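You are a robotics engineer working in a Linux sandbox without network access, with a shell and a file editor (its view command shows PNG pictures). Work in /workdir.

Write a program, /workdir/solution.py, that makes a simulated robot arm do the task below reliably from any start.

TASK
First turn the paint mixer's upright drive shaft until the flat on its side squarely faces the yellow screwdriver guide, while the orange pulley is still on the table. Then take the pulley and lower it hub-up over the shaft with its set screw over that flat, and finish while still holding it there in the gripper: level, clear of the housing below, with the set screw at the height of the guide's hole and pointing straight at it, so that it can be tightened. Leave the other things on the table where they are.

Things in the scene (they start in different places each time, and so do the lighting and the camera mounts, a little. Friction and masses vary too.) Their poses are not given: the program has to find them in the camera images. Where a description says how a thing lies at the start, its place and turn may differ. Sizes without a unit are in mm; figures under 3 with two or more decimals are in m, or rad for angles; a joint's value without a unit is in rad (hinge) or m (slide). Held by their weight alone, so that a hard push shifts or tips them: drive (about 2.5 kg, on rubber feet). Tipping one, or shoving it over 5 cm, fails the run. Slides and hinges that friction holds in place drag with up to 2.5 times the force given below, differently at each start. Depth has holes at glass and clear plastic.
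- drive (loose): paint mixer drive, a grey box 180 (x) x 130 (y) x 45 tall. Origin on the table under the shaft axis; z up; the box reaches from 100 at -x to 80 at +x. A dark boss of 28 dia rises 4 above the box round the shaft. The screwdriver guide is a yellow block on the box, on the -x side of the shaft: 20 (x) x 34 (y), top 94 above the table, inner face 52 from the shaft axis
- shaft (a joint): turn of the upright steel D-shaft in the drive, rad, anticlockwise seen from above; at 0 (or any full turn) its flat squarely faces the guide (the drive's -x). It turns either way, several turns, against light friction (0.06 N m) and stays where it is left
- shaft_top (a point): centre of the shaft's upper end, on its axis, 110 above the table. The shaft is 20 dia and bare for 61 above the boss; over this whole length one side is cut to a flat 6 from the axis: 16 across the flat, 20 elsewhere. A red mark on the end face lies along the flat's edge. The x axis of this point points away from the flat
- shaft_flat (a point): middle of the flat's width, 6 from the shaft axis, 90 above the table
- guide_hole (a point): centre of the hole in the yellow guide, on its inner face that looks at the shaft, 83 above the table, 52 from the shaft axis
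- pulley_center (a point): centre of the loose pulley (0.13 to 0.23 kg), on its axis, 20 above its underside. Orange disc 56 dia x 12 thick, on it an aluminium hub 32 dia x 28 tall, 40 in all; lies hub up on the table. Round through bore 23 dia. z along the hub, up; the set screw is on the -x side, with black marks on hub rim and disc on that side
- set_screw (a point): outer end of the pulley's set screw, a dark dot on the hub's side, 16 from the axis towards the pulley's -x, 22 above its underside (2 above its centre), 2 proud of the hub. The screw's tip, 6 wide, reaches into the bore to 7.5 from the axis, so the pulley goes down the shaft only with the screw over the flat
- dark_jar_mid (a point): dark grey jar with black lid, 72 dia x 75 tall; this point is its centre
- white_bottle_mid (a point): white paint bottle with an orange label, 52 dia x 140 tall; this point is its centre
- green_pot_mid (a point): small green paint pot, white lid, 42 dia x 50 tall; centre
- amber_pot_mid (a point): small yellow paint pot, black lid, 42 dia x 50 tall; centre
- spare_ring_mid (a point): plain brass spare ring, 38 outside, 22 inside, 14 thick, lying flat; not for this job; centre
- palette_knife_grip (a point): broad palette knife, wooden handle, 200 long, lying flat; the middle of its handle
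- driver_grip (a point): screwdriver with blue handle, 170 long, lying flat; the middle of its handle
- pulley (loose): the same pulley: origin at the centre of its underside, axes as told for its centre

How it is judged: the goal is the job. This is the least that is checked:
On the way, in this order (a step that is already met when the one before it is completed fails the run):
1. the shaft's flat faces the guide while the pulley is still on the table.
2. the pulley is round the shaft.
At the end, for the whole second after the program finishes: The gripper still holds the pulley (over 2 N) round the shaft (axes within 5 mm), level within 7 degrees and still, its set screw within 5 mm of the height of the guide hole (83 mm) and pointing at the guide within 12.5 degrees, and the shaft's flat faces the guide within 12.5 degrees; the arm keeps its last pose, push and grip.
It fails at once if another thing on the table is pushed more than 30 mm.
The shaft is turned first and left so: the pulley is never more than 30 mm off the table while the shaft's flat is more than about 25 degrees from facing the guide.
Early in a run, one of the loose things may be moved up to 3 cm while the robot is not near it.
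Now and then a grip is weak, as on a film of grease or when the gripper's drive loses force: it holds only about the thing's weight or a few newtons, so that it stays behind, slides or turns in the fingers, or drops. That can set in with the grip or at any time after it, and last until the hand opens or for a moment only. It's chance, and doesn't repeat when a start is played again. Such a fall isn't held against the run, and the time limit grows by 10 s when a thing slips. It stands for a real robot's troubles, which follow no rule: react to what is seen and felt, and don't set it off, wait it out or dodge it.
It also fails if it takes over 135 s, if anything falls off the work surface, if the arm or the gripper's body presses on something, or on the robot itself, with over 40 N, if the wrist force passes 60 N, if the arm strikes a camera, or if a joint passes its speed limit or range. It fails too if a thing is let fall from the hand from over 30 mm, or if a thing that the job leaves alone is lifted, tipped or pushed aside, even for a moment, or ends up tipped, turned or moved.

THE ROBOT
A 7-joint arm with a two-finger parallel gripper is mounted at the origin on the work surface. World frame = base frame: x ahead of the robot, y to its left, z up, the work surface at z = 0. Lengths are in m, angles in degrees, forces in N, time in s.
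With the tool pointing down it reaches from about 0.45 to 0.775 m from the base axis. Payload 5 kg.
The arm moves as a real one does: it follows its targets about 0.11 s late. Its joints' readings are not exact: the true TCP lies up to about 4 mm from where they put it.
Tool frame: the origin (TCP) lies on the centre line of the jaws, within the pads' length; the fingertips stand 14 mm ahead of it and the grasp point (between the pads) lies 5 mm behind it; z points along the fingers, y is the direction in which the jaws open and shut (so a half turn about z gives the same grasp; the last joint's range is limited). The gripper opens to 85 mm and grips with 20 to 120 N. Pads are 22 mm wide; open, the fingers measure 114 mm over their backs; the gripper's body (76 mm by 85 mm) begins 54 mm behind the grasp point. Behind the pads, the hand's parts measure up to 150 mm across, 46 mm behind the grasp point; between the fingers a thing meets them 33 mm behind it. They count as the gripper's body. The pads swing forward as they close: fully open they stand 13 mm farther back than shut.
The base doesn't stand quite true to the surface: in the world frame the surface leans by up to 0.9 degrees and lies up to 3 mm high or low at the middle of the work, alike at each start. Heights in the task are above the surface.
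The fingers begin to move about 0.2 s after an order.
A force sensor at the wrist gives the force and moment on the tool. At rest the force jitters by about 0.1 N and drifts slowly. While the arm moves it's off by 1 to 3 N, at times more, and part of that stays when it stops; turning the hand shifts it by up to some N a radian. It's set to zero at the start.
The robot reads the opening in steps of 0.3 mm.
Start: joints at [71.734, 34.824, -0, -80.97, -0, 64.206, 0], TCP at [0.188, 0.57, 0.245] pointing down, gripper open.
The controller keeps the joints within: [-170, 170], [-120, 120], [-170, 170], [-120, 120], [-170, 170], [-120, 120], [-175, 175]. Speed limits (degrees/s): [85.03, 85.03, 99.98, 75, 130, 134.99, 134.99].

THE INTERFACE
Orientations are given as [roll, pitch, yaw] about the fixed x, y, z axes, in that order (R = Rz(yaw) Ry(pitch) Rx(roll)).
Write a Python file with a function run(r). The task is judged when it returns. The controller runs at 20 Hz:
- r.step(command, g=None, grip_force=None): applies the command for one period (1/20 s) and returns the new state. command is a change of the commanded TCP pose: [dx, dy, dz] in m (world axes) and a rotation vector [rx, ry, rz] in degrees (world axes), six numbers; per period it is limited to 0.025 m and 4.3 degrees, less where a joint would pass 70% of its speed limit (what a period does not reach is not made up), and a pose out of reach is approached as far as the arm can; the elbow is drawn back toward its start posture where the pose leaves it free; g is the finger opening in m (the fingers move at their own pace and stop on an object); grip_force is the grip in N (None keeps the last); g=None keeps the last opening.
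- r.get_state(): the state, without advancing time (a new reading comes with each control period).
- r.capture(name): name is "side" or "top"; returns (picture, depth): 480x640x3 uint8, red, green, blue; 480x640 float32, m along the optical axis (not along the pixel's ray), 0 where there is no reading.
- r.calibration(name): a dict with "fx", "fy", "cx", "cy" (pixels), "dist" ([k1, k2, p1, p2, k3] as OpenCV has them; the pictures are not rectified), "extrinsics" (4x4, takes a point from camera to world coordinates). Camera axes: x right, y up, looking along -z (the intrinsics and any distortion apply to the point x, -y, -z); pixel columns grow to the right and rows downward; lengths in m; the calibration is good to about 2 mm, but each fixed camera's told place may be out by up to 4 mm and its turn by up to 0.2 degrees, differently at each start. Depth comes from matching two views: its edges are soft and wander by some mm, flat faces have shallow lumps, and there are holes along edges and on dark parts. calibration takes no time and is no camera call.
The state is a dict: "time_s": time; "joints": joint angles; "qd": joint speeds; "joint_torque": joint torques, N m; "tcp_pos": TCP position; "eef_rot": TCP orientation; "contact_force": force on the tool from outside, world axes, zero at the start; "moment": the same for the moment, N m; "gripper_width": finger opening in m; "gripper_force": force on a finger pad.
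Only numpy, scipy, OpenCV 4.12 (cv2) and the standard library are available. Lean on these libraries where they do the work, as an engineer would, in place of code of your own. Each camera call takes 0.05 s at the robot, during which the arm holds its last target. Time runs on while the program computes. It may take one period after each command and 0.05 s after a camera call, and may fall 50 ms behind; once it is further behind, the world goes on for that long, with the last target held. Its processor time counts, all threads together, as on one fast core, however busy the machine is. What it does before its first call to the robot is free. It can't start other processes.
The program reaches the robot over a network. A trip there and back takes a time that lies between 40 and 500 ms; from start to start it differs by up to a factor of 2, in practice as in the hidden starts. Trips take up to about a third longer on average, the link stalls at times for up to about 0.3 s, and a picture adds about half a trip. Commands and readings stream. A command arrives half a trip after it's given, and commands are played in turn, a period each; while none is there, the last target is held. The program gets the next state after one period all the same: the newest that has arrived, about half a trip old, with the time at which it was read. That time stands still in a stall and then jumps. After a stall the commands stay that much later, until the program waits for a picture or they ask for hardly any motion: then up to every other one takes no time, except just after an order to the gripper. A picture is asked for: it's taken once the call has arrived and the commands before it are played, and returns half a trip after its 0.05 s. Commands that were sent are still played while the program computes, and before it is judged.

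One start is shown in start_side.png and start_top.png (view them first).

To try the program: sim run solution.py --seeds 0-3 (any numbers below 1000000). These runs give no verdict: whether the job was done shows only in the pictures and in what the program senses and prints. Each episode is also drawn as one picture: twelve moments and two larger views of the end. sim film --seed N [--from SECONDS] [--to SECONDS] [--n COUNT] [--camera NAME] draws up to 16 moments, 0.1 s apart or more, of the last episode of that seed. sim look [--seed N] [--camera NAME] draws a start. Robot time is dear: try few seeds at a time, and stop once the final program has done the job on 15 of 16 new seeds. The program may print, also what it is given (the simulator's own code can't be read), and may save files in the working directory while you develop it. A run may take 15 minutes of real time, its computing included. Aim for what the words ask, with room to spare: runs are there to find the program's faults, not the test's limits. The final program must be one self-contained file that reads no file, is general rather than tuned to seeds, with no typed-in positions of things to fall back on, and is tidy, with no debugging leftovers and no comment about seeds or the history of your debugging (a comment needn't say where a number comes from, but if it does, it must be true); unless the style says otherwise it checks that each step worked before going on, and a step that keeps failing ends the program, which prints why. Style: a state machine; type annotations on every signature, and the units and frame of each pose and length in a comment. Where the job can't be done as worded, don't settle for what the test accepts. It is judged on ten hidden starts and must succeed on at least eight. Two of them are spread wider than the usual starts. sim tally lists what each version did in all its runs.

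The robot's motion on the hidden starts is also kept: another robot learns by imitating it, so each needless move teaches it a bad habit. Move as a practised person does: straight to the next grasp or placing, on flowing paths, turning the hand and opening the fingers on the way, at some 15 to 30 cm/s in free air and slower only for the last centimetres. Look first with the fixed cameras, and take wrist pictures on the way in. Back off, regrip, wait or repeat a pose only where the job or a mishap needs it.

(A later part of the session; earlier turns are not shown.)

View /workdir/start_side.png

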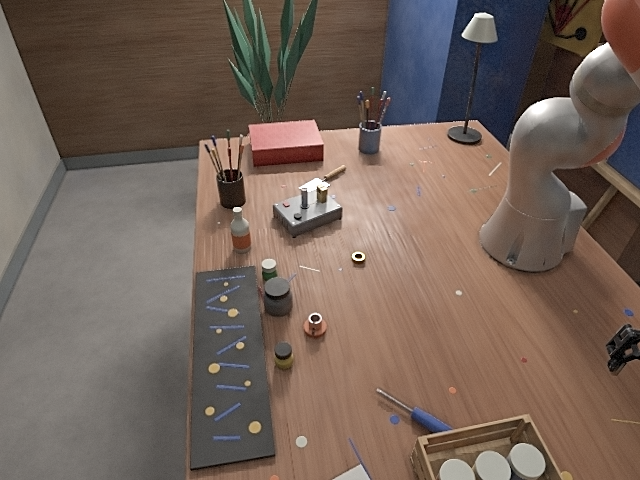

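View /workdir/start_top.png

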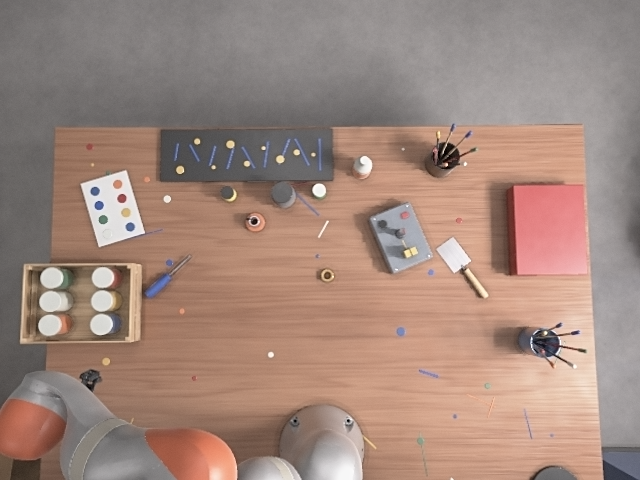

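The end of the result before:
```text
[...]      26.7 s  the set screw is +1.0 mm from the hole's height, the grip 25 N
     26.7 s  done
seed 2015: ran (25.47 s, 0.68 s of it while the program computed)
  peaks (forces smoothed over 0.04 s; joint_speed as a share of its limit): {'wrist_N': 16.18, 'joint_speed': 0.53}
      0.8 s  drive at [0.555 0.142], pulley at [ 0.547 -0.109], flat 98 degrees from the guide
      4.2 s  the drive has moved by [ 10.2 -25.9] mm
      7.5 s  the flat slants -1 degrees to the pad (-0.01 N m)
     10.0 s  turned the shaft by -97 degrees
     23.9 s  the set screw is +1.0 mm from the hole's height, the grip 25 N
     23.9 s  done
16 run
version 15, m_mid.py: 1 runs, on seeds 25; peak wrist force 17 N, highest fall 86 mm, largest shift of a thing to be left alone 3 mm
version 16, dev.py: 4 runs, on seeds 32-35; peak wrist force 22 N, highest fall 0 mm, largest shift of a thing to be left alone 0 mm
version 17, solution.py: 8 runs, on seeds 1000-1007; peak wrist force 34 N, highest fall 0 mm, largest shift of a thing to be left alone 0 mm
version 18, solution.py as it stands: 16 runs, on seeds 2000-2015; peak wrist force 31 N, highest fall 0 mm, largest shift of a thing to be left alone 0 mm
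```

```bash
cd /workdir; for s in 2002 2008 2011 2012; do sim run dev.py --seeds $s-$s | grep -e slants -e "set screw" -e "TRUTH screw h" -e "run " -e stopped -e met; done; python3 - <<'E'
import pickle,numpy as np,glob
for k in range(17,len(glob.glob('data/run*'))):
    L=pickle.load(open(f'data/run{k}.pkl','rb'))['log'];g=[l for l in L if l['tag']=='grip_shaft'];M0=[l for l in g if l['gripper_width']>.034][-1]['moment'][2]
    t=[l for l in L if l['tag']=='turn_shaft'][:16]
    print(k,'w %.1f'%(g[-1]['gripper_width']*1e3),[round(100*(l['moment'][2]-M0)) for l in g[-26::2]],'|',[(round(100*(l['moment'][2]-M0)),round(l['gripper_force'])) for l in t[1::3]])
E
```

```text
      7.7 s  the flat slants 7 degrees to the pad (0.10 N m)
     26.7 s  the set screw is -3.0 mm from the hole's height, the grip 25 N
    TRUTH screw height err -0.1  lateral F -0.5 0.1  flat -0.0 (Mz -0.03)
    run 31
      8.6 s  the flat slants -15 degrees to the pad (-0.05 N m)
     25.3 s  the set screw is +1.5 mm from the hole's height, the grip 25 N
    TRUTH screw height err 0.5  lateral F -0.1 0.0  flat -1.4 (Mz -0.06)
    run 32
      8.0 s  the flat slants 10 degrees to the pad (0.04 N m)
     37.0 s  the set screw is +3.0 mm from the hole's height, the grip 32 N
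     41.1 s  the set screw is -1.0 mm from the hole's height, the grip 26 N
    TRUTH screw height err -0.2  lateral F -0.2 0.1  flat -1.3 (Mz -0.05)
    run 33
      9.1 s  the flat slants -3 degrees to the pad (-0.10 N m)
     30.5 s  the pulley met the shaft [ 8. -6.] mm from its axis
     37.1 s  the set screw is +4.5 mm from the hole's height, the grip 25 N
     38.4 s  the set screw is -2.0 mm from the hole's height, the grip 25 N
    TRUTH screw height err -4.1  lateral F 0.4 -0.7  flat 0.9 (Mz 0.02)
    run 34
17 w 16.9 [-1, -1, -1, -2, -1, -1, -6, -10, -11, -12, -12, -12, -12] | [(-12, 19), (-12, 19), (-12, 50), (-13, 50), (-13, 50)]
18 w 16.1 [3, 4, 4, 4, 4, 4, 5, 4, 4, 3, 3, 3, 3] | [(3, 19), (4, 20), (3, 19), (8, 51), (8, 51)]
19 w 16.9 [0, 0, 0, -1, -3, -5, -10, -10, -9, -8, -8, -7, -6] | [(-6, 19), (-6, 19), (-6, 19), (-9, 50), (-10, 50)]
20 w 16.9 [0, -1, -1, -1, -2, -2, -6, -10, -11, -12, -12, -12, -12] | [(-12, 19), (-12, 20), (-12, 50), (-12, 50), (-12, 50)]
21 w 15.8 [3, 3, 3, 4, 4, 5, 4, 4, 4, 4, 4, 3, 4] | [(4, 19), (3, 20), (4, 19), (8, 52), (9, 52)]
22 w 16.4 [0, 0, -1, -2, -1, -1, -9, -9, -10, -10, -9, -10, -9] | [(-10, 19), (-10, 19), (-10, 51), (-10, 51), (-10, 51)]
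23 w 16.1 [-11, -12, -10, -10, -9, -10, -10, -5, -1, 0, 1, 3, 3] | [(3, 20), (4, 20), (1, 50), (-13, 49), (-14, 49)]
24 w 15.8 [0, 0, 2, 3, 4, 1, -2, -2, -4, -5, -5, -7, -7] | [(-6, 21), (-7, 21), (-8, 21), (-12, 51), (-12, 51)]
25 w 16.4 [0, 0, 4, 6, 9, 11, 10, 11, 9, 7, 5, 3, 3] | [(3, 19), (3, 19), (2, 19), (7, 51), (9, 51)]
26 w 15.8 [0, 1, 1, 1, 2, 1, 1, -7, -7, -9, -10, -10, -11] | [(-11, 21), (-11, 20), (-11, 20), (-12, 52), (-12, 52)]
27 w 16.1 [6, 8, 8, 8, 8, 8, 10, 10, 9, 8, 7, 7, 6] | [(6, 19), (6, 19), (10, 51), (11, 51), (11, 51)]
28 w 17.2 [2, 4, 6, 6, 7, 7, 8, 11, 10, 10, 9, 7, 7] | [(7, 20), (6, 20), (9, 50), (9, 50), (9, 50)]
29 w 16.1 [0, 0, 0, 0, -1, 0, 0, 0, 0, 3, 6, 6, 6] | [(6, 21), (6, 21), (8, 52), (-7, 51), (-7, 51)]
30 w 17.2 [14, 14, 13, 14, 15, 17, 15, 12, 12, 11, 10, 8, 7] | [(7, 19), (7, 19), (7, 19), (7, 19), (9, 47)]
31 w 16.6 [0, 0, -1, -1, -1, 4, 8, 8, 8, 9, 10, 10, 10] | [(10, 19), (11, 19), (10, 20), (4, 50), (-10, 49)]
32 w 17.5 [-8, -11, -10, -11, -12, -13, -10, -8, -8, -8, -6, -5, -5] | [(-4, 19), (-4, 19), (-4, 19), (-9, 50), (-9, 50)]
33 w 16.9 [-1, 0, 2, 2, 5, 5, 6, 6, 5, 5, 4, 4, 3] | [(3, 20), (3, 20), (3, 20), (7, 50), (8, 51)]
34 w 16.1 [0, 1, 1, 1, 2, -4, -8, -8, -9, -9, -9, -10, -10] | [(-10, 21), (-10, 21), (-10, 21), (-10, 52), (-10, 52)]
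```

```bash
cd /workdir && cat solution.py
```

```bash
cd /workdir && sim tally | tail -20; cat dev.py
```

```text
"""Turn the mixer shaft's flat to the guide, then hold the pulley on the shaft for tightening.

The fixed cameras find the drive, the shaft's red mark and the pulley. Gripping the shaft
refines this by touch: the finger opening tells how far the flat is from the pads, and the
wrist force tells where the axis is, which also corrects the cameras for the pulley's grasp.

Units are m, degrees, N and s, and positions are in the world (robot base) frame, unless a
comment says otherwise. A yaw or a direction is an angle about world z, anticlockwise from
world x. A height is measured from the table. The tool always points down; its jaws lie
at right angles to its yaw.
"""
from __future__ import annotations

from collections import Counter
from dataclasses import dataclass, replace
from enum import Enum, auto
from typing import Any, Callable

import cv2
import numpy as np
from scipy.optimize import least_squares
from scipy.spatial import ConvexHull
from scipy.spatial.transform import Rotation

cv2.setNumThreads(1)
Array = np.ndarray

# Heights above the table, m.
LID_TOP = 0.045
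BOSS_TOP = 0.049
SHAFT_TOP = 0.110
GUIDE_HOLE = 0.083
SHAFT_GRIP = 0.106  # of the TCP while it turns the shaft
SHAFT_HOVER = 0.133  # of the TCP while the drive is checked before the descent
LOOKOUT = 0.24  # of the TCP while the arm stands aside for the top camera

# Heights above the pulley's underside, m.
HUB_TOP = 0.040
SET_SCREW = 0.022
SCREW_TIP = 0.019  # lower edge of the screw's tip in the bore
HUB_GRIP = 0.034  # of the TCP while it holds the hub

GOAL = GUIDE_HOLE - SET_SCREW  # m: height of the pulley's underside at the end
SAG = 0.0007  # m by which the carried pulley hangs lower than it was gripped
LONGEST_SLIDE = 0.018  # m that the hub can slide down in the fingers and still be held

# Gripper: openings in m, forces in N.
OPEN_FOR_SHAFT = 0.050
OPEN_FOR_HUB = 0.056
HUB_DIAMETER = 0.032
GAUGING_GRIP = 20.0
TURNING_GRIP = 50.0
CARRYING_GRIP = 25.0
CLOSING_SPEED = 0.009  # m/s of opening over the last millimetres onto the shaft
PAD_GIVE = 2.75e-5  # m/N by which the opening reads low under grip
GAUGE_BIAS = 0.0002  # m by which the shaft's width still reads high after allowing for that

# Arm.
PERIOD = 0.05  # s
TRAVEL_SPEED = 0.28  # m/s
APPROACH_SPEED = 0.12  # m/s
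TURN_SPEED = 70.0  # degrees/s
ELBOW_SPEED = 48.0  # degrees/s
WRIST_RANGE = 150.0  # degrees of tool yaw either side of the arm's direction
INNER_REACH = 0.48  # m from the base axis
DESCENT_LEAD = 0.0023  # m by which a command may lead the reading where the pulley can catch
SIDE_STEP = 0.0018  # m that the pulley is shifted after it has caught
GRIP_STIFFNESS = np.array([25e3, 25e3, 80e3])  # N/m, world axes, of the fingers on the shaft
SENSOR_TO_TCP = 0.212  # m along the tool

MAX_TRIES = 6  # entries into any one state
TIME_LIMIT = 130.0  # s


class JobError(Exception):
    """The job cannot go on; the message says why."""


# ---------------------------------------------------------------------------- geometry

def wrap(angle: float) -> float:
    """The same angle within [-180, 180)."""
    return (angle + 180.0) % 360.0 - 180.0


def unit(direction: float | Array) -> Array:
    """Horizontal unit vector(s), with x and y along the last axis."""
    return np.stack([np.cos(np.radians(direction)), np.sin(np.radians(direction))], axis=-1)


def bearing(vector: Array) -> float:
    """Direction of a vector's horizontal part."""
    return float(np.degrees(np.arctan2(vector[1], vector[0])))


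@dataclass(frozen=True)
class Pose:
    """Where an upright thing stands."""
    xy: Array  # m, world
    yaw: float = 0.0  # degrees, of the thing's x axis
    height: float = 0.0  # m, of its origin above the table

    def to_local(self, xy: Array) -> Array:
        """World xy in the thing's frame, m."""
        return (xy - self.xy) @ unit(np.array([self.yaw, self.yaw + 90.0])).T


@dataclass(frozen=True)
class Table:
    """The work surface."""
    plane: Array  # world z = plane . (x, y, 1), m

    def point(self, xy: Array, height: float) -> Array:
        """The world point at a height over xy."""
        return np.r_[xy[:2], self.plane @ np.r_[xy[:2], 1.0] + height]

    def heights(self, points: Array) -> Array:
        """Heights of world points."""
        return points[..., 2] - points[..., :2] @ self.plane[:2] - self.plane[2]

    def place(self, parts: list[Array], pose: Pose) -> list[Array]:
        """Takes point sets from a thing's frame to the world."""
        a, b = self.plane[:2]
        c, s = unit(pose.yaw)
        turn = np.array([[1, 0, -a], [0, 1, -b], [a, b, 1]]) @ [[c, -s, 0], [s, c, 0], [0, 0, 1]]
        origin = self.point(pose.xy, pose.height)
        return [part @ turn.T + origin for part in parts]


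# Shapes are lists of convex parts, each given by its corners, listed from back to front as
# a camera sees them. They are written in mm in the thing's own frame and stored in m.

def circle(radius: float, x: float = 0.0, y: float = 0.0) -> Array:
    """Outline of a circle, mm."""
    return radius * unit(np.arange(0.0, 360.0, 15.0)) + (x, y)


def box(x0: float, x1: float, y0: float, y1: float) -> Array:
    """Outline of a rectangle, mm."""
    return np.array([[x0, y0], [x1, y0], [x1, y1], [x0, y1]], float)


def prism(outline: Array, *levels: float) -> Array:
    """Corners in m of an outline repeated at the given z levels, both in mm."""
    return np.vstack([np.c_[outline, np.full(len(outline), z)] for z in levels]) / 1000.0


HOUSING = [prism(box(-100, 80, -65, 65), 3, 45), prism(box(-100, 80, -65, 65), 45)]
SHAFT = [prism(circle(14), 45, 49), prism(circle(10), 49, 110), prism(circle(10), 110)]
RED_MARK = [prism(box(3, 6, -7, 7), 110)]  # x towards the flat
DISC = [prism(circle(28), 0, 12), prism(circle(28), 12)]
HUB = [prism(circle(16), 12, 40), prism(circle(16), 40), prism(circle(11.5), 40)]


def fittings(eye: Array) -> list[Array]:
    """What stands on the drive's lid, as seen from eye (xy in the drive's frame, m)."""
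    guide, knob = box(-72, -52, -17, 17), circle(12, 45, 36)
    sides = [prism(guide[[i, (i + 1) % 4]], 45, 94) for i in range(4)
             if (eye - guide[i] / 1000.0) @ unit(90.0 * i - 90.0) > 0.05]
    line, button = prism(box(-50, -17, -1.5, 1.5), 45), prism(box(38, 52, -45, -27), 45, 52)
    return [line, button, prism(knob, 45, 54), prism(knob, 54), *sides, prism(guide, 94), *SHAFT]


def hand(opening: float) -> list[Array]:
    """The gripper at an opening in m; origin at the TCP, z up, jaws along y."""
    inner = 500.0 * opening
    parts = [prism(box(-38, 38, -43, 43), 55, 250)]
    for side in ((1, 1), (1, -1)):
        parts.append(prism(box(-11, 11, inner, inner + 12) * side, -14, 24))
        parts.append(np.vstack([prism(box(-14, 14, inner, inner + 14) * side, 14),
                                prism(box(-19, 19, 10, 55 + inner / 2) * side, 45, 65)]))
    return parts


# ------------------------------------------------------------------------------ vision

LUMA_BLUR, CHROMA_BLUR = 0.45, 1.8  # pixels, standard deviations
HEIGHT_BIAS = 0.001  # m by which the side view puts the disc too high, compared with touch
MIN_LID_PIXELS = 400.0  # for the drive to count as seen
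CHANNEL_NOISE = np.array([8.0, 1.5, 1.5])  # grey levels of Y, Cr, Cb that a model leaves over


class Camera:
    """A fixed camera's calibration."""

    def __init__(self, calibration: dict[str, Any]) -> None:
        c = calibration
        self.matrix = np.array([[c["fx"], 0, c["cx"]], [0, c["fy"], c["cy"]], [0, 0, 1.0]])
        self.dist = np.asarray(c["dist"], float)
        extrinsics = np.asarray(c["extrinsics"])
        self.origin = extrinsics[:3, 3]  # m, world
        self.axes = extrinsics[:3, :3] * [1, -1, -1]  # OpenCV's camera axes in the world
        self.rvec, self.tvec = cv2.Rodrigues(self.axes.T)[0], -self.axes.T @ self.origin
        pixels = np.dstack(np.meshgrid(np.arange(640.0), np.arange(480.0)))
        xy = cv2.undistortPoints(pixels.reshape(-1, 1, 2), self.matrix, self.dist)
        self.rays = np.dstack([xy.reshape(480, 640, 2), np.ones((480, 640))]) @ self.axes.T

    def project(self, points: Array) -> Array:
        """Pixels (column, row) of world points."""
        points = np.asarray(points, float).reshape(-1, 3)
        return cv2.projectPoints(points, self.rvec, self.tvec, self.matrix, self.dist)[0][:, 0]


class View:
    """One picture with its depth. Shapes are drawn on the given table, or else on the one seen."""

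    def __init__(self, camera: Camera, picture: Array, depth: Array, table: Table | None) -> None:
        self.camera = camera
        self.ycc = cv2.cvtColor(picture.astype(np.float32), cv2.COLOR_RGB2YCrCb)
        self.points = camera.rays * depth[..., None] + camera.origin  # m, world
        x, y = self.points[..., 0], self.points[..., 1]
        self.workspace = (depth > 0) & (x > 0.2) & (x < 0.9) & (np.abs(y) < 0.6)
        seen = self.fit_table()
        self.table = table or seen
        self.heights = np.where(depth > 0, seen.heights(self.points), np.nan)

    def fit_table(self) -> Table:
        """The plane through the low points in the middle of the workspace."""
        p = self.points[::3, ::3].reshape(-1, 3)
        p = p[(np.abs(p - [0.5, 0.0, 0.0]) < [0.25, 0.45, 0.025]).all(axis=1)]
        design, keep = np.c_[p[:, :2], np.ones(len(p))], np.ones(len(p), bool)
        for _ in range(4):
            plane = np.linalg.lstsq(design[keep], p[keep, 2])[0]
            error = p[:, 2] - design @ plane
            keep = np.abs(error) < 2.5 * error[keep].std()
        return Table(plane)

    def sample(self, image: Array, points: Array, pose: Pose) -> Array:
        """An image's values at a grid (rows x columns x 3, m) of points in a thing's frame."""
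        pixels = self.camera.project(self.table.place([points], pose)[0])
        pixels = pixels.reshape(len(points), -1, 2).astype(np.float32)
        return cv2.remap(image.astype(np.float32), pixels, None, cv2.INTER_CUBIC)


def merge_tables(top: Table, side: Table) -> Table:
    """The table from both cameras' planes, within the 3 mm of z = 0 that it has at the middle."""
    middle = np.array([0.55, 0.0, 1.0])
    slope = (top.plane[:2] + side.plane[:2]) / 2.0
    level = np.clip((0.25 * top.plane + 0.75 * side.plane) @ middle, -0.003, 0.003)  # side is nearer
    return Table(np.r_[slope, level - slope @ middle[:2]])


class Patch:
    """The pixels round some parts, for comparing the picture with a drawing of a shape."""

    def __init__(self, view: View, parts: list[Array], margin: int,
                 hidden: list[Array] | None = None) -> None:
        """Parts are in the world frame and the margin in pixels; hidden parts are left out."""
        self.camera = view.camera
        pixels = self.camera.project(np.vstack(parts))
        self.corner = np.clip(pixels.min(axis=0) - margin - 4, 0, [630, 470]).astype(int)
        end = np.clip(pixels.max(axis=0) + margin + 6, self.corner + 8, [640, 480]).astype(int)
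        image = view.ycc[self.corner[1]:end[1], self.corner[0]:end[0]]
        self.shape = image.shape[:2]
        self.mask = self.region(parts, margin)
        if hidden:
            self.mask &= ~self.region(hidden, 1)
        self.colours = image[self.mask].astype(float)

    def cover(self, pixels: Array) -> Array:
        """The share of each pixel that the convex hull of some pixel positions covers."""
        hull = cv2.convexHull((pixels - self.corner).astype(np.float32))[:, 0]
        edges = np.roll(hull, -1, axis=0) - hull
        normals = edges[:, ::-1] * [-1, 1] / (np.linalg.norm(edges, axis=1, keepdims=True) + 1e-9)
        x0, y0 = np.clip(hull.min(axis=0).astype(int) - 1, 0, self.shape[::-1])
        x1, y1 = np.clip(hull.max(axis=0).astype(int) + 3, 0, self.shape[::-1])
        grid = np.dstack(np.meshgrid(np.arange(x0, x1), np.arange(y0, y1)))
        inside = (grid @ normals.T - (hull * normals).sum(axis=1)).min(axis=2)
        cover = np.zeros(self.shape, np.float32)
        cover[y0:y1, x0:x1] = np.clip(inside + 0.5, 0.0, 1.0)
        return cover

    def region(self, parts: list[Array], margin: int) -> Array:
        """Mask of the pixels on the parts or within a margin of them."""
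        covered = np.max([self.cover(self.camera.project(part)) for part in parts], axis=0) > 0.3
        kernel = cv2.getStructuringElement(cv2.MORPH_ELLIPSE, (2 * margin + 1,) * 2)
        return cv2.dilate(covered.astype(np.uint8), kernel) > 0

    def layers(self, parts: list[Array]) -> Array:
        """How much of each part, and lastly of the background, shows in each pixel."""
        cuts = np.cumsum([len(part) for part in parts])[:-1]
        free, layers = np.ones(self.shape, np.float32), []
        for pixels in np.split(self.camera.project(np.vstack(parts)), cuts)[::-1]:
            layers.insert(0, self.cover(pixels) * free)
            free = free - layers[0]
        return np.dstack([*layers, free])

    def unexplained(self, layers: Array, blur: float, values: Array) -> Array:
        """What is left of pixel values once each layer has its best uniform value."""
        design = cv2.GaussianBlur(layers, (0, 0), blur)[self.mask].astype(float)
        normal = design.T @ design + 1e-3 * np.eye(design.shape[1])
        return values - design @ np.linalg.solve(normal, design.T @ values)

    def misfit(self, parts: list[Array]) -> Array:
        """Picture minus drawing, in units of the usual noise."""
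        layers = self.layers(parts)
        luma = self.unexplained(layers, LUMA_BLUR, self.colours[:, :1])
        chroma = self.unexplained(layers, CHROMA_BLUR, self.colours[:, 1:])
        return (np.hstack([luma, chroma]) / CHANNEL_NOISE).ravel()


def fit_pose(view: View, shape: list[Array], compared: list[Array], margin: int, pose: Pose,
             turns: bool, hidden: list[Array] | None = None) -> Pose:
    """Shifts a shape, and turns it if asked, until it matches the pixels round the compared parts."""
    start = np.full(3 if turns else 2, 10.0)  # mm, mm, degrees; not zero, as steps are relative

    def moved(x: Array) -> Pose:
        change = x - start
        return Pose(pose.xy + change[:2] / 1000.0, pose.yaw + change[2:].sum(), pose.height)

    for _ in range(5):
        patch = Patch(view, view.table.place(compared, pose), margin, hidden)
        fit = least_squares(lambda x: patch.misfit(view.table.place(shape, moved(x))), start,
                            diff_step=0.02, loss="soft_l1", max_nfev=8, xtol=1e-3, ftol=1e-4)
        pose = moved(fit.x)
        if np.abs(fit.x - start).max() < 0.6:
            break
    return pose


def fit_drive(view: View, guess: Pose, hidden: list[Array] | None = None) -> Pose:
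    """The drive's pose, from a guess good to about a centimetre."""
    parts = fittings(guess.to_local(view.camera.origin[:2]))
    return fit_pose(view, HOUSING + parts, parts, 3, guess, turns=True, hidden=hidden)


def lid_votes(view: View) -> tuple[Array, Array]:
< truncated lines 328-889 >
..._on_boss(self, top: View) -> bool:
        """Whether a top view shows the pulley dropped over the shaft."""
        pose = replace(self.drive_top, height=BOSS_TOP)
        heights = top.sample(np.nan_to_num(top.heights), rings((21, 23), 12), pose)
        return bool(np.median(heights) < 0.09) and disc_is_orange(top, pose)

    # States.

    def survey(self) -> State:
        """Finds the drive, the flat and the pulley before moving."""
        self.tables.clear()
        top, side = self.look("top"), self.look("side")
        self.table = top.table = self.tables["top"] = merge_tables(top.table, side.table)
        drive = find_drive(top)
        pulley = drive and find_pulley(top, drive)
        if not pulley:
            self.report("the pulley is not in sight" if drive else "the drive is not in sight")
            return State.SURVEY
        self.drive_top, self.pulley = drive, pulley
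        self.drive_side = follow_drive(side, drive) or drive
        self.axis = (self.drive_top.xy + self.drive_side.xy) / 2.0
        self.flat = flat_direction((top, self.drive_top), (side, self.drive_side))
        self.report(f"drive at {np.round(self.axis, 3)}, pulley at {np.round(pulley.xy, 3)}, "
                    f"flat {wrap(self.flat - drive.yaw - 180.0):.0f} degrees from the guide")
        return State.REACH_SHAFT

    def reach_shaft(self) -> State:
        """Goes over the shaft and checks that the drive is still where it was seen."""
        arm = self.arm
        arm.set_fingers(OPEN_FOR_SHAFT)
        legs = [Leg(self.shaft_grip_point(SHAFT_HOVER), self.shaft_yaw(), overlap=0.3)]
        if self.table.heights(arm.pos) < SHAFT_HOVER:
            legs.insert(0, self.rise(SHAFT_HOVER + 0.03))
        arm.move(*legs)
        arm.hold(0.1)
        side = self.look("side")
        gripper = Pose(self.drive_side.xy, arm.yaw, SHAFT_HOVER)
        seen = follow_drive(side, self.drive_side, side.table.place(hand(OPEN_FOR_SHAFT), gripper))
        if seen is None:
            self.report("the drive is not in sight from the side")
            return State.REACH_SHAFT
        shift, turn = seen.xy - self.drive_side.xy, wrap(seen.yaw - self.drive_side.yaw)
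        if np.linalg.norm(shift) > 0.0025:
            self.report(f"the drive has moved by {np.round(1000 * shift, 1)} mm")
            turn = turn if abs(turn) > 3.0 else 0.0
            self.drive_top = Pose(self.drive_top.xy + shift, self.drive_top.yaw + turn)
            self.drive_side, self.axis, self.flat = seen, self.axis + shift, self.flat + turn
        arm.confirm_pose()
        return State.GRIP_SHAFT

    def grip_shaft(self) -> State:
        """Closes on the shaft, yields until it is not pushed, and gauges the flat's slant."""
        arm, yaw = self.arm, self.shaft_yaw()
        target = self.shaft_grip_point(SHAFT_GRIP)
        legs = [Leg(target, yaw, APPROACH_SPEED, overlap=0.15)]
        if np.linalg.norm((target - arm.pos)[:2]) > 0.004:
            legs.insert(0, Leg(np.r_[target[:2], arm.pos[2]], yaw, APPROACH_SPEED))
        arm.move(*legs)
        calm = self.close_on_shaft()
        if not calm or not 0.014 < arm.width < 0.022:
            self.report(f"no firm grip on the shaft ({1000 * arm.width:.1f} mm, {arm.grip:.0f} N)")
            missed = not 0.014 < arm.width < 0.022
            self.release(OPEN_FOR_SHAFT)
            return State.REACH_SHAFT if missed else State.GRIP_SHAFT

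        self.gauged_width, torque = np.mean(calm, axis=0)
        self.jaw, self.slant_sign = self.flat, np.copysign(1.0, torque)
        slant = flat_slant(self.gauged_width)
        self.report(f"the flat slants {self.slant_sign * slant:.0f} degrees to the pad ({torque:.2f} N m)")
        if slant < 25.0:
            return State.TURN_SHAFT
        # The width hardly changes at so large a slant: grip again, nearer to square.
        # Beyond 40 degrees both pads may be on the round side, and the flat has to be sought.
        if slant < 40.0 or not self.blind_turns:
            self.flat += self.slant_sign * slant
        else:
            if len(self.blind_turns) == 3:
                self.blind_turns = [self.slant_sign * turn for turn in self.blind_turns]
            self.flat += self.blind_turns.pop(0)
        self.release(OPEN_FOR_SHAFT)
        return State.GRIP_SHAFT

    def turn_shaft(self) -> State:
        """Turns the flat to the guide, following the axis by feel, and lets go."""
        arm, start = self.arm, self.arm.yaw
        tracker = AxisFilter(self.rest_point()[:2], self.jaw)
        first_slant = self.slant_sign * flat_slant(self.gauged_width)
        wanted = self.shaft_turn(start, self.jaw + first_slant) + first_slant
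        stops = bearing(self.axis) - start + np.array([-1.0, 1.0]) * (WRIST_RANGE + 12.0)
        trusted, slipping = 0.0, 0  # degrees turned with a good grip; readings since then

        def slant() -> float:
            return self.slant_sign * flat_slant(self.gauged_width, 0.011 - self.slant_sign * tracker.x[3])

        def feel() -> None:
            nonlocal trusted, slipping
            if arm.grip > 0.7 * GAUGING_GRIP and -0.0008 < arm.width - self.gauged_width < 0.0005:
                trusted, slipping = arm.read_yaw - start, 0
                tracker.update(self.rest_point()[:2], self.jaw + trusted)
            else:
                slipping += 1

        arm.set_fingers(0.0, TURNING_GRIP)
        elapsed, left = 0.0, np.clip(wanted - slant(), *stops)
        while abs(left) > 0.05 and slipping < 4:
            # A slow start lets the filter find the axis before the hand swings far round it.
            rate = min(12.0 + 50.0 * elapsed ** 2, TURN_SPEED, np.sqrt(300.0 * abs(left)), abs(left) / PERIOD)
            turned = arm.yaw - start + np.copysign(rate * PERIOD, left)
            target = np.r_[tracker.model(self.jaw + turned) @ tracker.x,
                           arm.pos[2] + 0.3 * (self.rest_point()[2] - arm.pos[2])]
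            arm.step(arm.pos + np.clip(target - arm.pos, -5e-4, 5e-4), start + turned)
            feel()
            elapsed, left = elapsed + PERIOD, np.clip(wanted - slant(), *stops) - turned
        arm.set_fingers(OPEN_FOR_SHAFT)
        for _ in range(round(2.0 / PERIOD)):
            arm.step()
            feel()
            if abs(arm.read_yaw - arm.yaw) < 1.0:
                break
        self.axis, turned = tracker.x[:2], arm.yaw - start
        slipped = abs(turned - trusted) > 3.0
        if slipped or abs(wanted - slant() - turned) > 3.0:
            self.report("the shaft slipped in the fingers" if slipped else "the turn needs another grip")
            self.flat = self.jaw + slant() + (trusted + turned) / 2.0
            self.release(OPEN_FOR_SHAFT)
            return State.GRIP_SHAFT
        self.flat = self.jaw + slant() + turned
        self.report(f"turned the shaft by {turned:.0f} degrees")
        return State.RECHECK_PULLEY

    def recheck_pulley(self) -> State:
        """Looks at the pulley again, as it may have been moved, while the fingers open."""
        top = self.look("top")
        self.release(OPEN_FOR_SHAFT)
        pulley = find_pulley(top, self.drive_top)
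        if pulley is None:
            return State.SEARCH_PULLEY
        if np.linalg.norm(pulley.xy - self.pulley.xy) > 0.0025:
            self.report(f"the pulley has moved by {np.round(1000 * (pulley.xy - self.pulley.xy), 1)} mm")
        self.pulley = pulley
        self.note_clutter(top)
        return State.GRASP_PULLEY

    def grasp_pulley(self) -> State:
        """Grips the hub; with the drive now in plain view, checks the shaft before lifting."""
        arm, pulley = self.arm, self.pulley
        self.grasp_twist, self.grasp_height, self.slid = self.choose_twist(), HUB_GRIP + SAG, False
        yaw = self.nearest_yaw(pulley.yaw + self.grasp_twist, pulley.xy)
        correction = self.axis - self.drive_top.xy  # from the top camera to the arm's readings
        grasp = self.table.point(pulley.xy + correction, pulley.height + HUB_GRIP)
        above = grasp + [0.0, 0.0, max(0.105 - pulley.height, 0.05)]
        arm.set_fingers(OPEN_FOR_HUB)
        arm.move(self.rise(0.155), Leg(above, yaw, overlap=0.25),
                 Leg(grasp + [0.0, 0.0, 0.02], yaw, 0.2, overlap=0.35),
                 Leg(grasp, yaw, 0.06, overlap=0.35))
        arm.set_fingers(0.0, CARRYING_GRIP)
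        arm.step()
        self.grasp_offset = 0.0
        if not self.recheck_drive():
            self.release(OPEN_FOR_HUB)
            return State.REACH_SHAFT
        if not self.hub_gripped():
            if self.lost_pulley():
                return State.SEARCH_PULLEY
            on_disc = arm.force[2] > 12.0
            self.release(OPEN_FOR_HUB)
            if on_disc:
                self.grasp_height += 0.004
                arm.move(Leg(arm.pos + [0.0, 0.0, 0.004], yaw))
            arm.set_fingers(0.0, CARRYING_GRIP)
            if not self.hub_gripped():
                return State.SEARCH_PULLEY
        return State.CARRY

    def carry(self) -> State:
        """Brings the pulley over the shaft with its screw towards the guide."""
        arm, wary = self.arm, self.slid

        def trouble() -> bool:
            self.slid |= self.grip_wavers()
            return self.lost_pulley() or self.slid != wary

        yaw = self.nearest_yaw(self.drive_top.yaw + self.grasp_twist, self.axis)
        hover = self.held_point(SHAFT_TOP + 0.025)
        lift = np.r_[arm.pos[:2], max(hover[2], arm.pos[2])]
        distance = np.linalg.norm(hover - lift)
        if distance > 0.25 and self.way_is_open():
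            # Set off once 3 cm up, and finish the climb shortly before the shaft.
            climb = (lift[2] - arm.pos[2] + 0.01) * TRAVEL_SPEED / (distance - 0.07)
            overlap = 0.3 + max(lift[2] - arm.pos[2] - 0.03, 0.0) / max(climb, 0.05)
            legs = [Leg(lift, arm.yaw, max(climb, 0.05)), Leg(hover, yaw, overlap=overlap)]
        else:
            legs = [Leg(lift, arm.yaw, 0.2), Leg(hover, yaw, overlap=0.3)]
        if not wary:
            legs.append(Leg(self.held_point(SHAFT_TOP + 0.007), yaw, 0.06, overlap=0.25))
        arrived = arm.move(*legs, stop=trouble)
        arm.confirm_pose()
        if self.lost_pulley():
            self.report("the pulley slipped out on the way")
            return State.SEARCH_PULLEY
        if not arrived:
            self.report("the grip wavers; the pulley may hang lower now")
            return State.CARRY
        return State.INSERT

    def insert(self) -> State:
        """Lowers the bore, then the screw's tip, past the shaft's end, stepping aside if they catch."""
        arm = self.arm
        arm.hold(0.1)
        self.free_force, self.free_moment = arm.force, arm.moment
        for ledge in (SHAFT_TOP, SHAFT_TOP - SCREW_TIP):
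            for _ in range(8):
                towards = self.lower_past(ledge)
                if towards is None:
                    break
                self.axis = self.axis + SIDE_STEP * towards
                arm.move(Leg(arm.pos + np.r_[SIDE_STEP * towards, 0.0], arm.yaw))
                arm.hold(1.5, lambda: arm.force[2] - self.free_force[2] < 1.5)
            else:
                raise JobError("the pulley does not go over the shaft")
            if self.lost_pulley():
                self.report("the pulley slipped out over the shaft")
                return State.SEARCH_PULLEY
        # A pulley that may hang lower stays high enough to miss the boss until it has been seen.
        end = BOSS_TOP + LONGEST_SLIDE + 0.002 if self.slid else GOAL
        arm.move(Leg(self.held_point(end), arm.yaw, 0.04), stop=self.lost_pulley)
        return State.CHECK

    def check(self) -> State:
        """Checks the grip and, with the side camera, the set screw's height."""
        arm = self.arm
        arm.hold(0.15)
        side = self.look("side")
        if self.lost_pulley():
            self.report("the pulley slipped out on the shaft")
            return State.REGRIP_ON_SHAFT
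        tcp_height = float(self.table.heights(arm.pos))
        underside = height_on_shaft(side, self.drive_side, Pose(self.drive_side.xy, arm.yaw, tcp_height))
        self.report(f"the set screw is {1000 * (underside - GOAL):+.1f} mm from the hole's height, "
                    f"the grip {arm.grip:.0f} N")
        firm = not self.grip_wavers()
        if firm and abs(underside - GOAL) < 0.003:
            return State.DONE
        self.grasp_height = tcp_height - underside
        if firm and self.grasp_height < HUB_GRIP + 0.008:
            arm.move(Leg(self.held_point(GOAL), arm.yaw, 0.04))
            return State.CHECK
        if underside > BOSS_TOP + 0.004:
            arm.move(Leg(self.held_point(BOSS_TOP + 0.003), arm.yaw, 0.04))
        return State.REGRIP_ON_SHAFT

    def regrip_on_shaft(self) -> State:
        """Takes the pulley afresh from the boss and lifts it to the guide's hole."""
        arm = self.arm
        self.release(OPEN_FOR_HUB)
        self.grasp_height, self.slid = HUB_GRIP + SAG, False
        arm.move(Leg(self.held_point(BOSS_TOP), arm.yaw, 0.08))
        arm.set_fingers(0.0, CARRYING_GRIP)
        if not self.hub_gripped():
            return State.SEARCH_PULLEY if self.lost_pulley() else State.REGRIP_ON_SHAFT
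        arm.move(Leg(self.held_point(GOAL), arm.yaw, 0.04))
        return State.CHECK

    def search_pulley(self) -> State:
        """Stands aside, first one way and then the other, until the top camera sees the pulley."""
        arm = self.arm
        self.release(OPEN_FOR_HUB)
        here = bearing(arm.pos)
        for swing in np.copysign(1.0, here) * np.array([25.0, -45.0]):
            xy = 0.52 * unit(here + swing)
            yaw = bearing(xy) + np.clip(arm.yaw - bearing(arm.pos), -120.0, 120.0)
            arm.move(self.rise(0.19), Leg(self.table.point(xy, LOOKOUT), yaw, overlap=0.3))
            top = self.look("top")
            if self.pulley_on_boss(top):
                self.report("the pulley lies round the shaft")
                return State.RETURN_TO_SHAFT
            pulley = find_pulley(top, self.drive_top)
            if pulley:
                self.pulley = pulley
                self.note_clutter(top)
                self.report(f"found the pulley at {np.round(pulley.xy, 3)}, {1000 * pulley.height:.0f} mm up")
                return State.GRASP_PULLEY
        raise JobError("the pulley is nowhere to be seen lying hub up")

    def return_to_shaft(self) -> State:
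        """Goes back over the shaft to take the pulley from the boss."""
        self.grasp_twist, self.grasp_offset = 0.0, 0.0
        yaw = self.nearest_yaw(self.drive_top.yaw, self.axis)
        self.arm.move(Leg(self.table.point(self.axis, SHAFT_HOVER), yaw))
        return State.REGRIP_ON_SHAFT


def run(r: Any) -> None:
    """Does the job, or prints why it stopped."""
    job = Job(r)
    try:
        job.run()
    except JobError as error:
        job.report(f"stopped: {error}")
    else:
        job.report("done")
```

```text
versions 1-7: 21 runs
version 8, e2.py: 2 runs, on seeds 9,11; peak wrist force 32 N, highest fall 0 mm, largest shift of a thing to be left alone 0 mm
version 9, e4.py: 8 runs, on seeds 16-23; peak wrist force 0 N, highest fall 0 mm, largest shift of a thing to be left alone 0 mm
version 10, dev.py: 12 runs, on seeds 2-5,16-23; peak wrist force 48 N, highest fall 0 mm, largest shift of a thing to be left alone 0 mm
version 11, e4.py: 8 runs, on seeds 16-23; peak wrist force 4 N, highest fall 0 mm, largest shift of a thing to be left alone 0 mm
version 12, dev.py: 12 runs, on seeds 18-21,24-31; peak wrist force 60 N, highest fall 0 mm, largest shift of a thing to be left alone 0 mm
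version 13, m_flat.py: 1 runs, on seeds 18; peak wrist force 42 N, highest fall 10 mm, largest shift of a thing to be left alone 0 mm
version 14, m_hover.py: 1 runs, on seeds 24; peak wrist force 23 N, highest fall 22 mm, largest shift of a thing to be left alone 0 mm
version 15, m_mid.py: 1 runs, on seeds 25; peak wrist force 17 N, highest fall 86 mm, largest shift of a thing to be left alone 3 mm
version 16, dev.py: 4 runs, on seeds 32-35; peak wrist force 22 N, highest fall 0 mm, largest shift of a thing to be left alone 0 mm
version 17, solution.py: 8 runs, on seeds 1000-1007; peak wrist force 34 N, highest fall 0 mm, largest shift of a thing to be left alone 0 mm
version 18, solution.py as it stands: 16 runs, on seeds 2000-2015; peak wrist force 31 N, highest fall 0 mm, largest shift of a thing to be left alone 0 mm
version 19, dev.py: 4 runs, on seeds 2002,2008,2011-2012; peak wrist force 27 N, highest fall 1 mm, largest shift of a thing to be left alone 0 mm
import sys;sys.path.insert(0,'/workdir')
import solution as S
from solution import *
import pickle,os,time
np.set_printoptions(suppress=True,linewidth=200,precision=2)
TRUTH=True;SKIPCHECK=False;HOVERPIC=False
class Rec:
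    def __init__(s,r): s.r=r;s.log=[];s.pics=[];s.job=None;s.tag='';s.hook=None
    def get_state(s): return s.r.get_state()
    def calibration(s,n): return s.r.calibration(n)
    def step(s,c,g=None,f=None):
        if s.hook: g,f=s.hook(g,f)
        st=s.r.step(c,g,f);s.log.append(dict(st,cp=s.job.arm.pos+c[:3],tag=s.tag,g=g));return st
    def capture(s,n):
        c=s.r.capture(n);j=s.job;s.pics.append((n,s.tag,c,j.arm.pos.copy(),j.arm.yaw,{k:v for k,v in j.__dict__.items() if k not in('arm','cameras','clutter') and not callable(v)}));return c
def truth(j,T):
    a=j.arm;a.hold(1);p0=a.pos.copy();F0=a.force;yaw=a.yaw;T['p0']=p0
    def probe(d,v,thr,mx):
        while abs((a.force-F0)@d)<thr and np.linalg.norm(a.pos-p0)<mx: a.step(a.pos+d*v*.05)
        x=(a.read_pos-p0)@d;a.move(Leg(p0,yaw,.03));a.hold(.9);return x*1e3
    T['x']=(F0-j.free_force)[:2]
    a.move(Leg(p0-[0,0,.008],yaw,.05))
    while (a.force-F0)[2]<3 and p0[2]-a.pos[2]<.02: a.step(a.pos-[0,0,.00007])
    T['h']=(p0[2]-a.read_pos[2])*1e3+49-.1
    a.move(Leg(a.read_pos+[0,0,.0005],yaw));j.release(.05)
    j.flat=j.drive_top.yaw+180;y=j.nearest_yaw(j.drive_top.yaw+90,j.axis)
    a.move(Leg(j.table.point(j.axis,.109),yaw,.1),Leg(j.shaft_grip_point(.109),y));a.hold(.8);M=a.moment[2];j.free_force=a.force;a.set_fingers(0,20)
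    for i in range(45): a.step(a.pos+.4*(j.rest_point()-a.pos) if a.grip>1 else None)
    T['flat']=np.sign(a.moment[2]-M)*flat_slant(a.width)
    Mz=a.moment[2]-M;j.release(.05);xy=.52*unit(bearing(a.pos)*(1-50/abs(bearing(a.pos))));a.move(j.rise(.18),Leg(j.table.point(xy,.24),bearing(xy),overlap=.2));top=j.look('top');dr=follow_drive(top,j.drive_top)
    sd,c=screw_direction(top,replace(dr,height=.049));print('TRUTH screw dir %.0f (contrast %.1f)'%(wrap(sd-dr.yaw-180),c),'twist',j.grasp_twist);M=a.moment[2]-Mz
    print('TRUTH screw height err %.1f  lateral F %.1f %.1f  flat %.1f (Mz %.2f)'%(T['h']-61,*T['x'],T['flat'],a.moment[2]-M))
def run(r):
    R=Rec(r);j=R.job=Job(R);T={}
    for st in State:
        n=st.name.lower()
        if hasattr(j,n):
            def w(f=getattr(j,n),n=n):
                R.tag=n;T.setdefault('times',[]).append((n,round(j.arm.state['time_s'],1)))
                if n=='insert' and HOVERPIC: j.look('side')
                if n=='check' and SKIPCHECK: j.arm.hold(.15);j.look('side');return State.DONE
                return f()
            setattr(j,n,w)
    if 'setup' in globals(): setup(j,R)
    try:
        j.run();j.report('done');print(' '.join('%s %.1f'%t for t in T['times']));print({t:round(max(np.linalg.norm(l['contact_force']) for l in R.log if l['tag']==t)) for t in dict.fromkeys(l['tag'] for l in R.log)});R.tag='truth'
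        if TRUTH: truth(j,T)
    except JobError as e: j.report('stopped: %s'%e)
    finally:
        k=len([f for f in os.listdir('/workdir/data') if f[:3]=='run']);print('run',k)
        pickle.dump(dict(cal={n:r.calibration(n) for n in('top','side')},pics=R.pics,log=R.log,T=T),open('/workdir/data/run%d.pkl'%k,'wb'))
```

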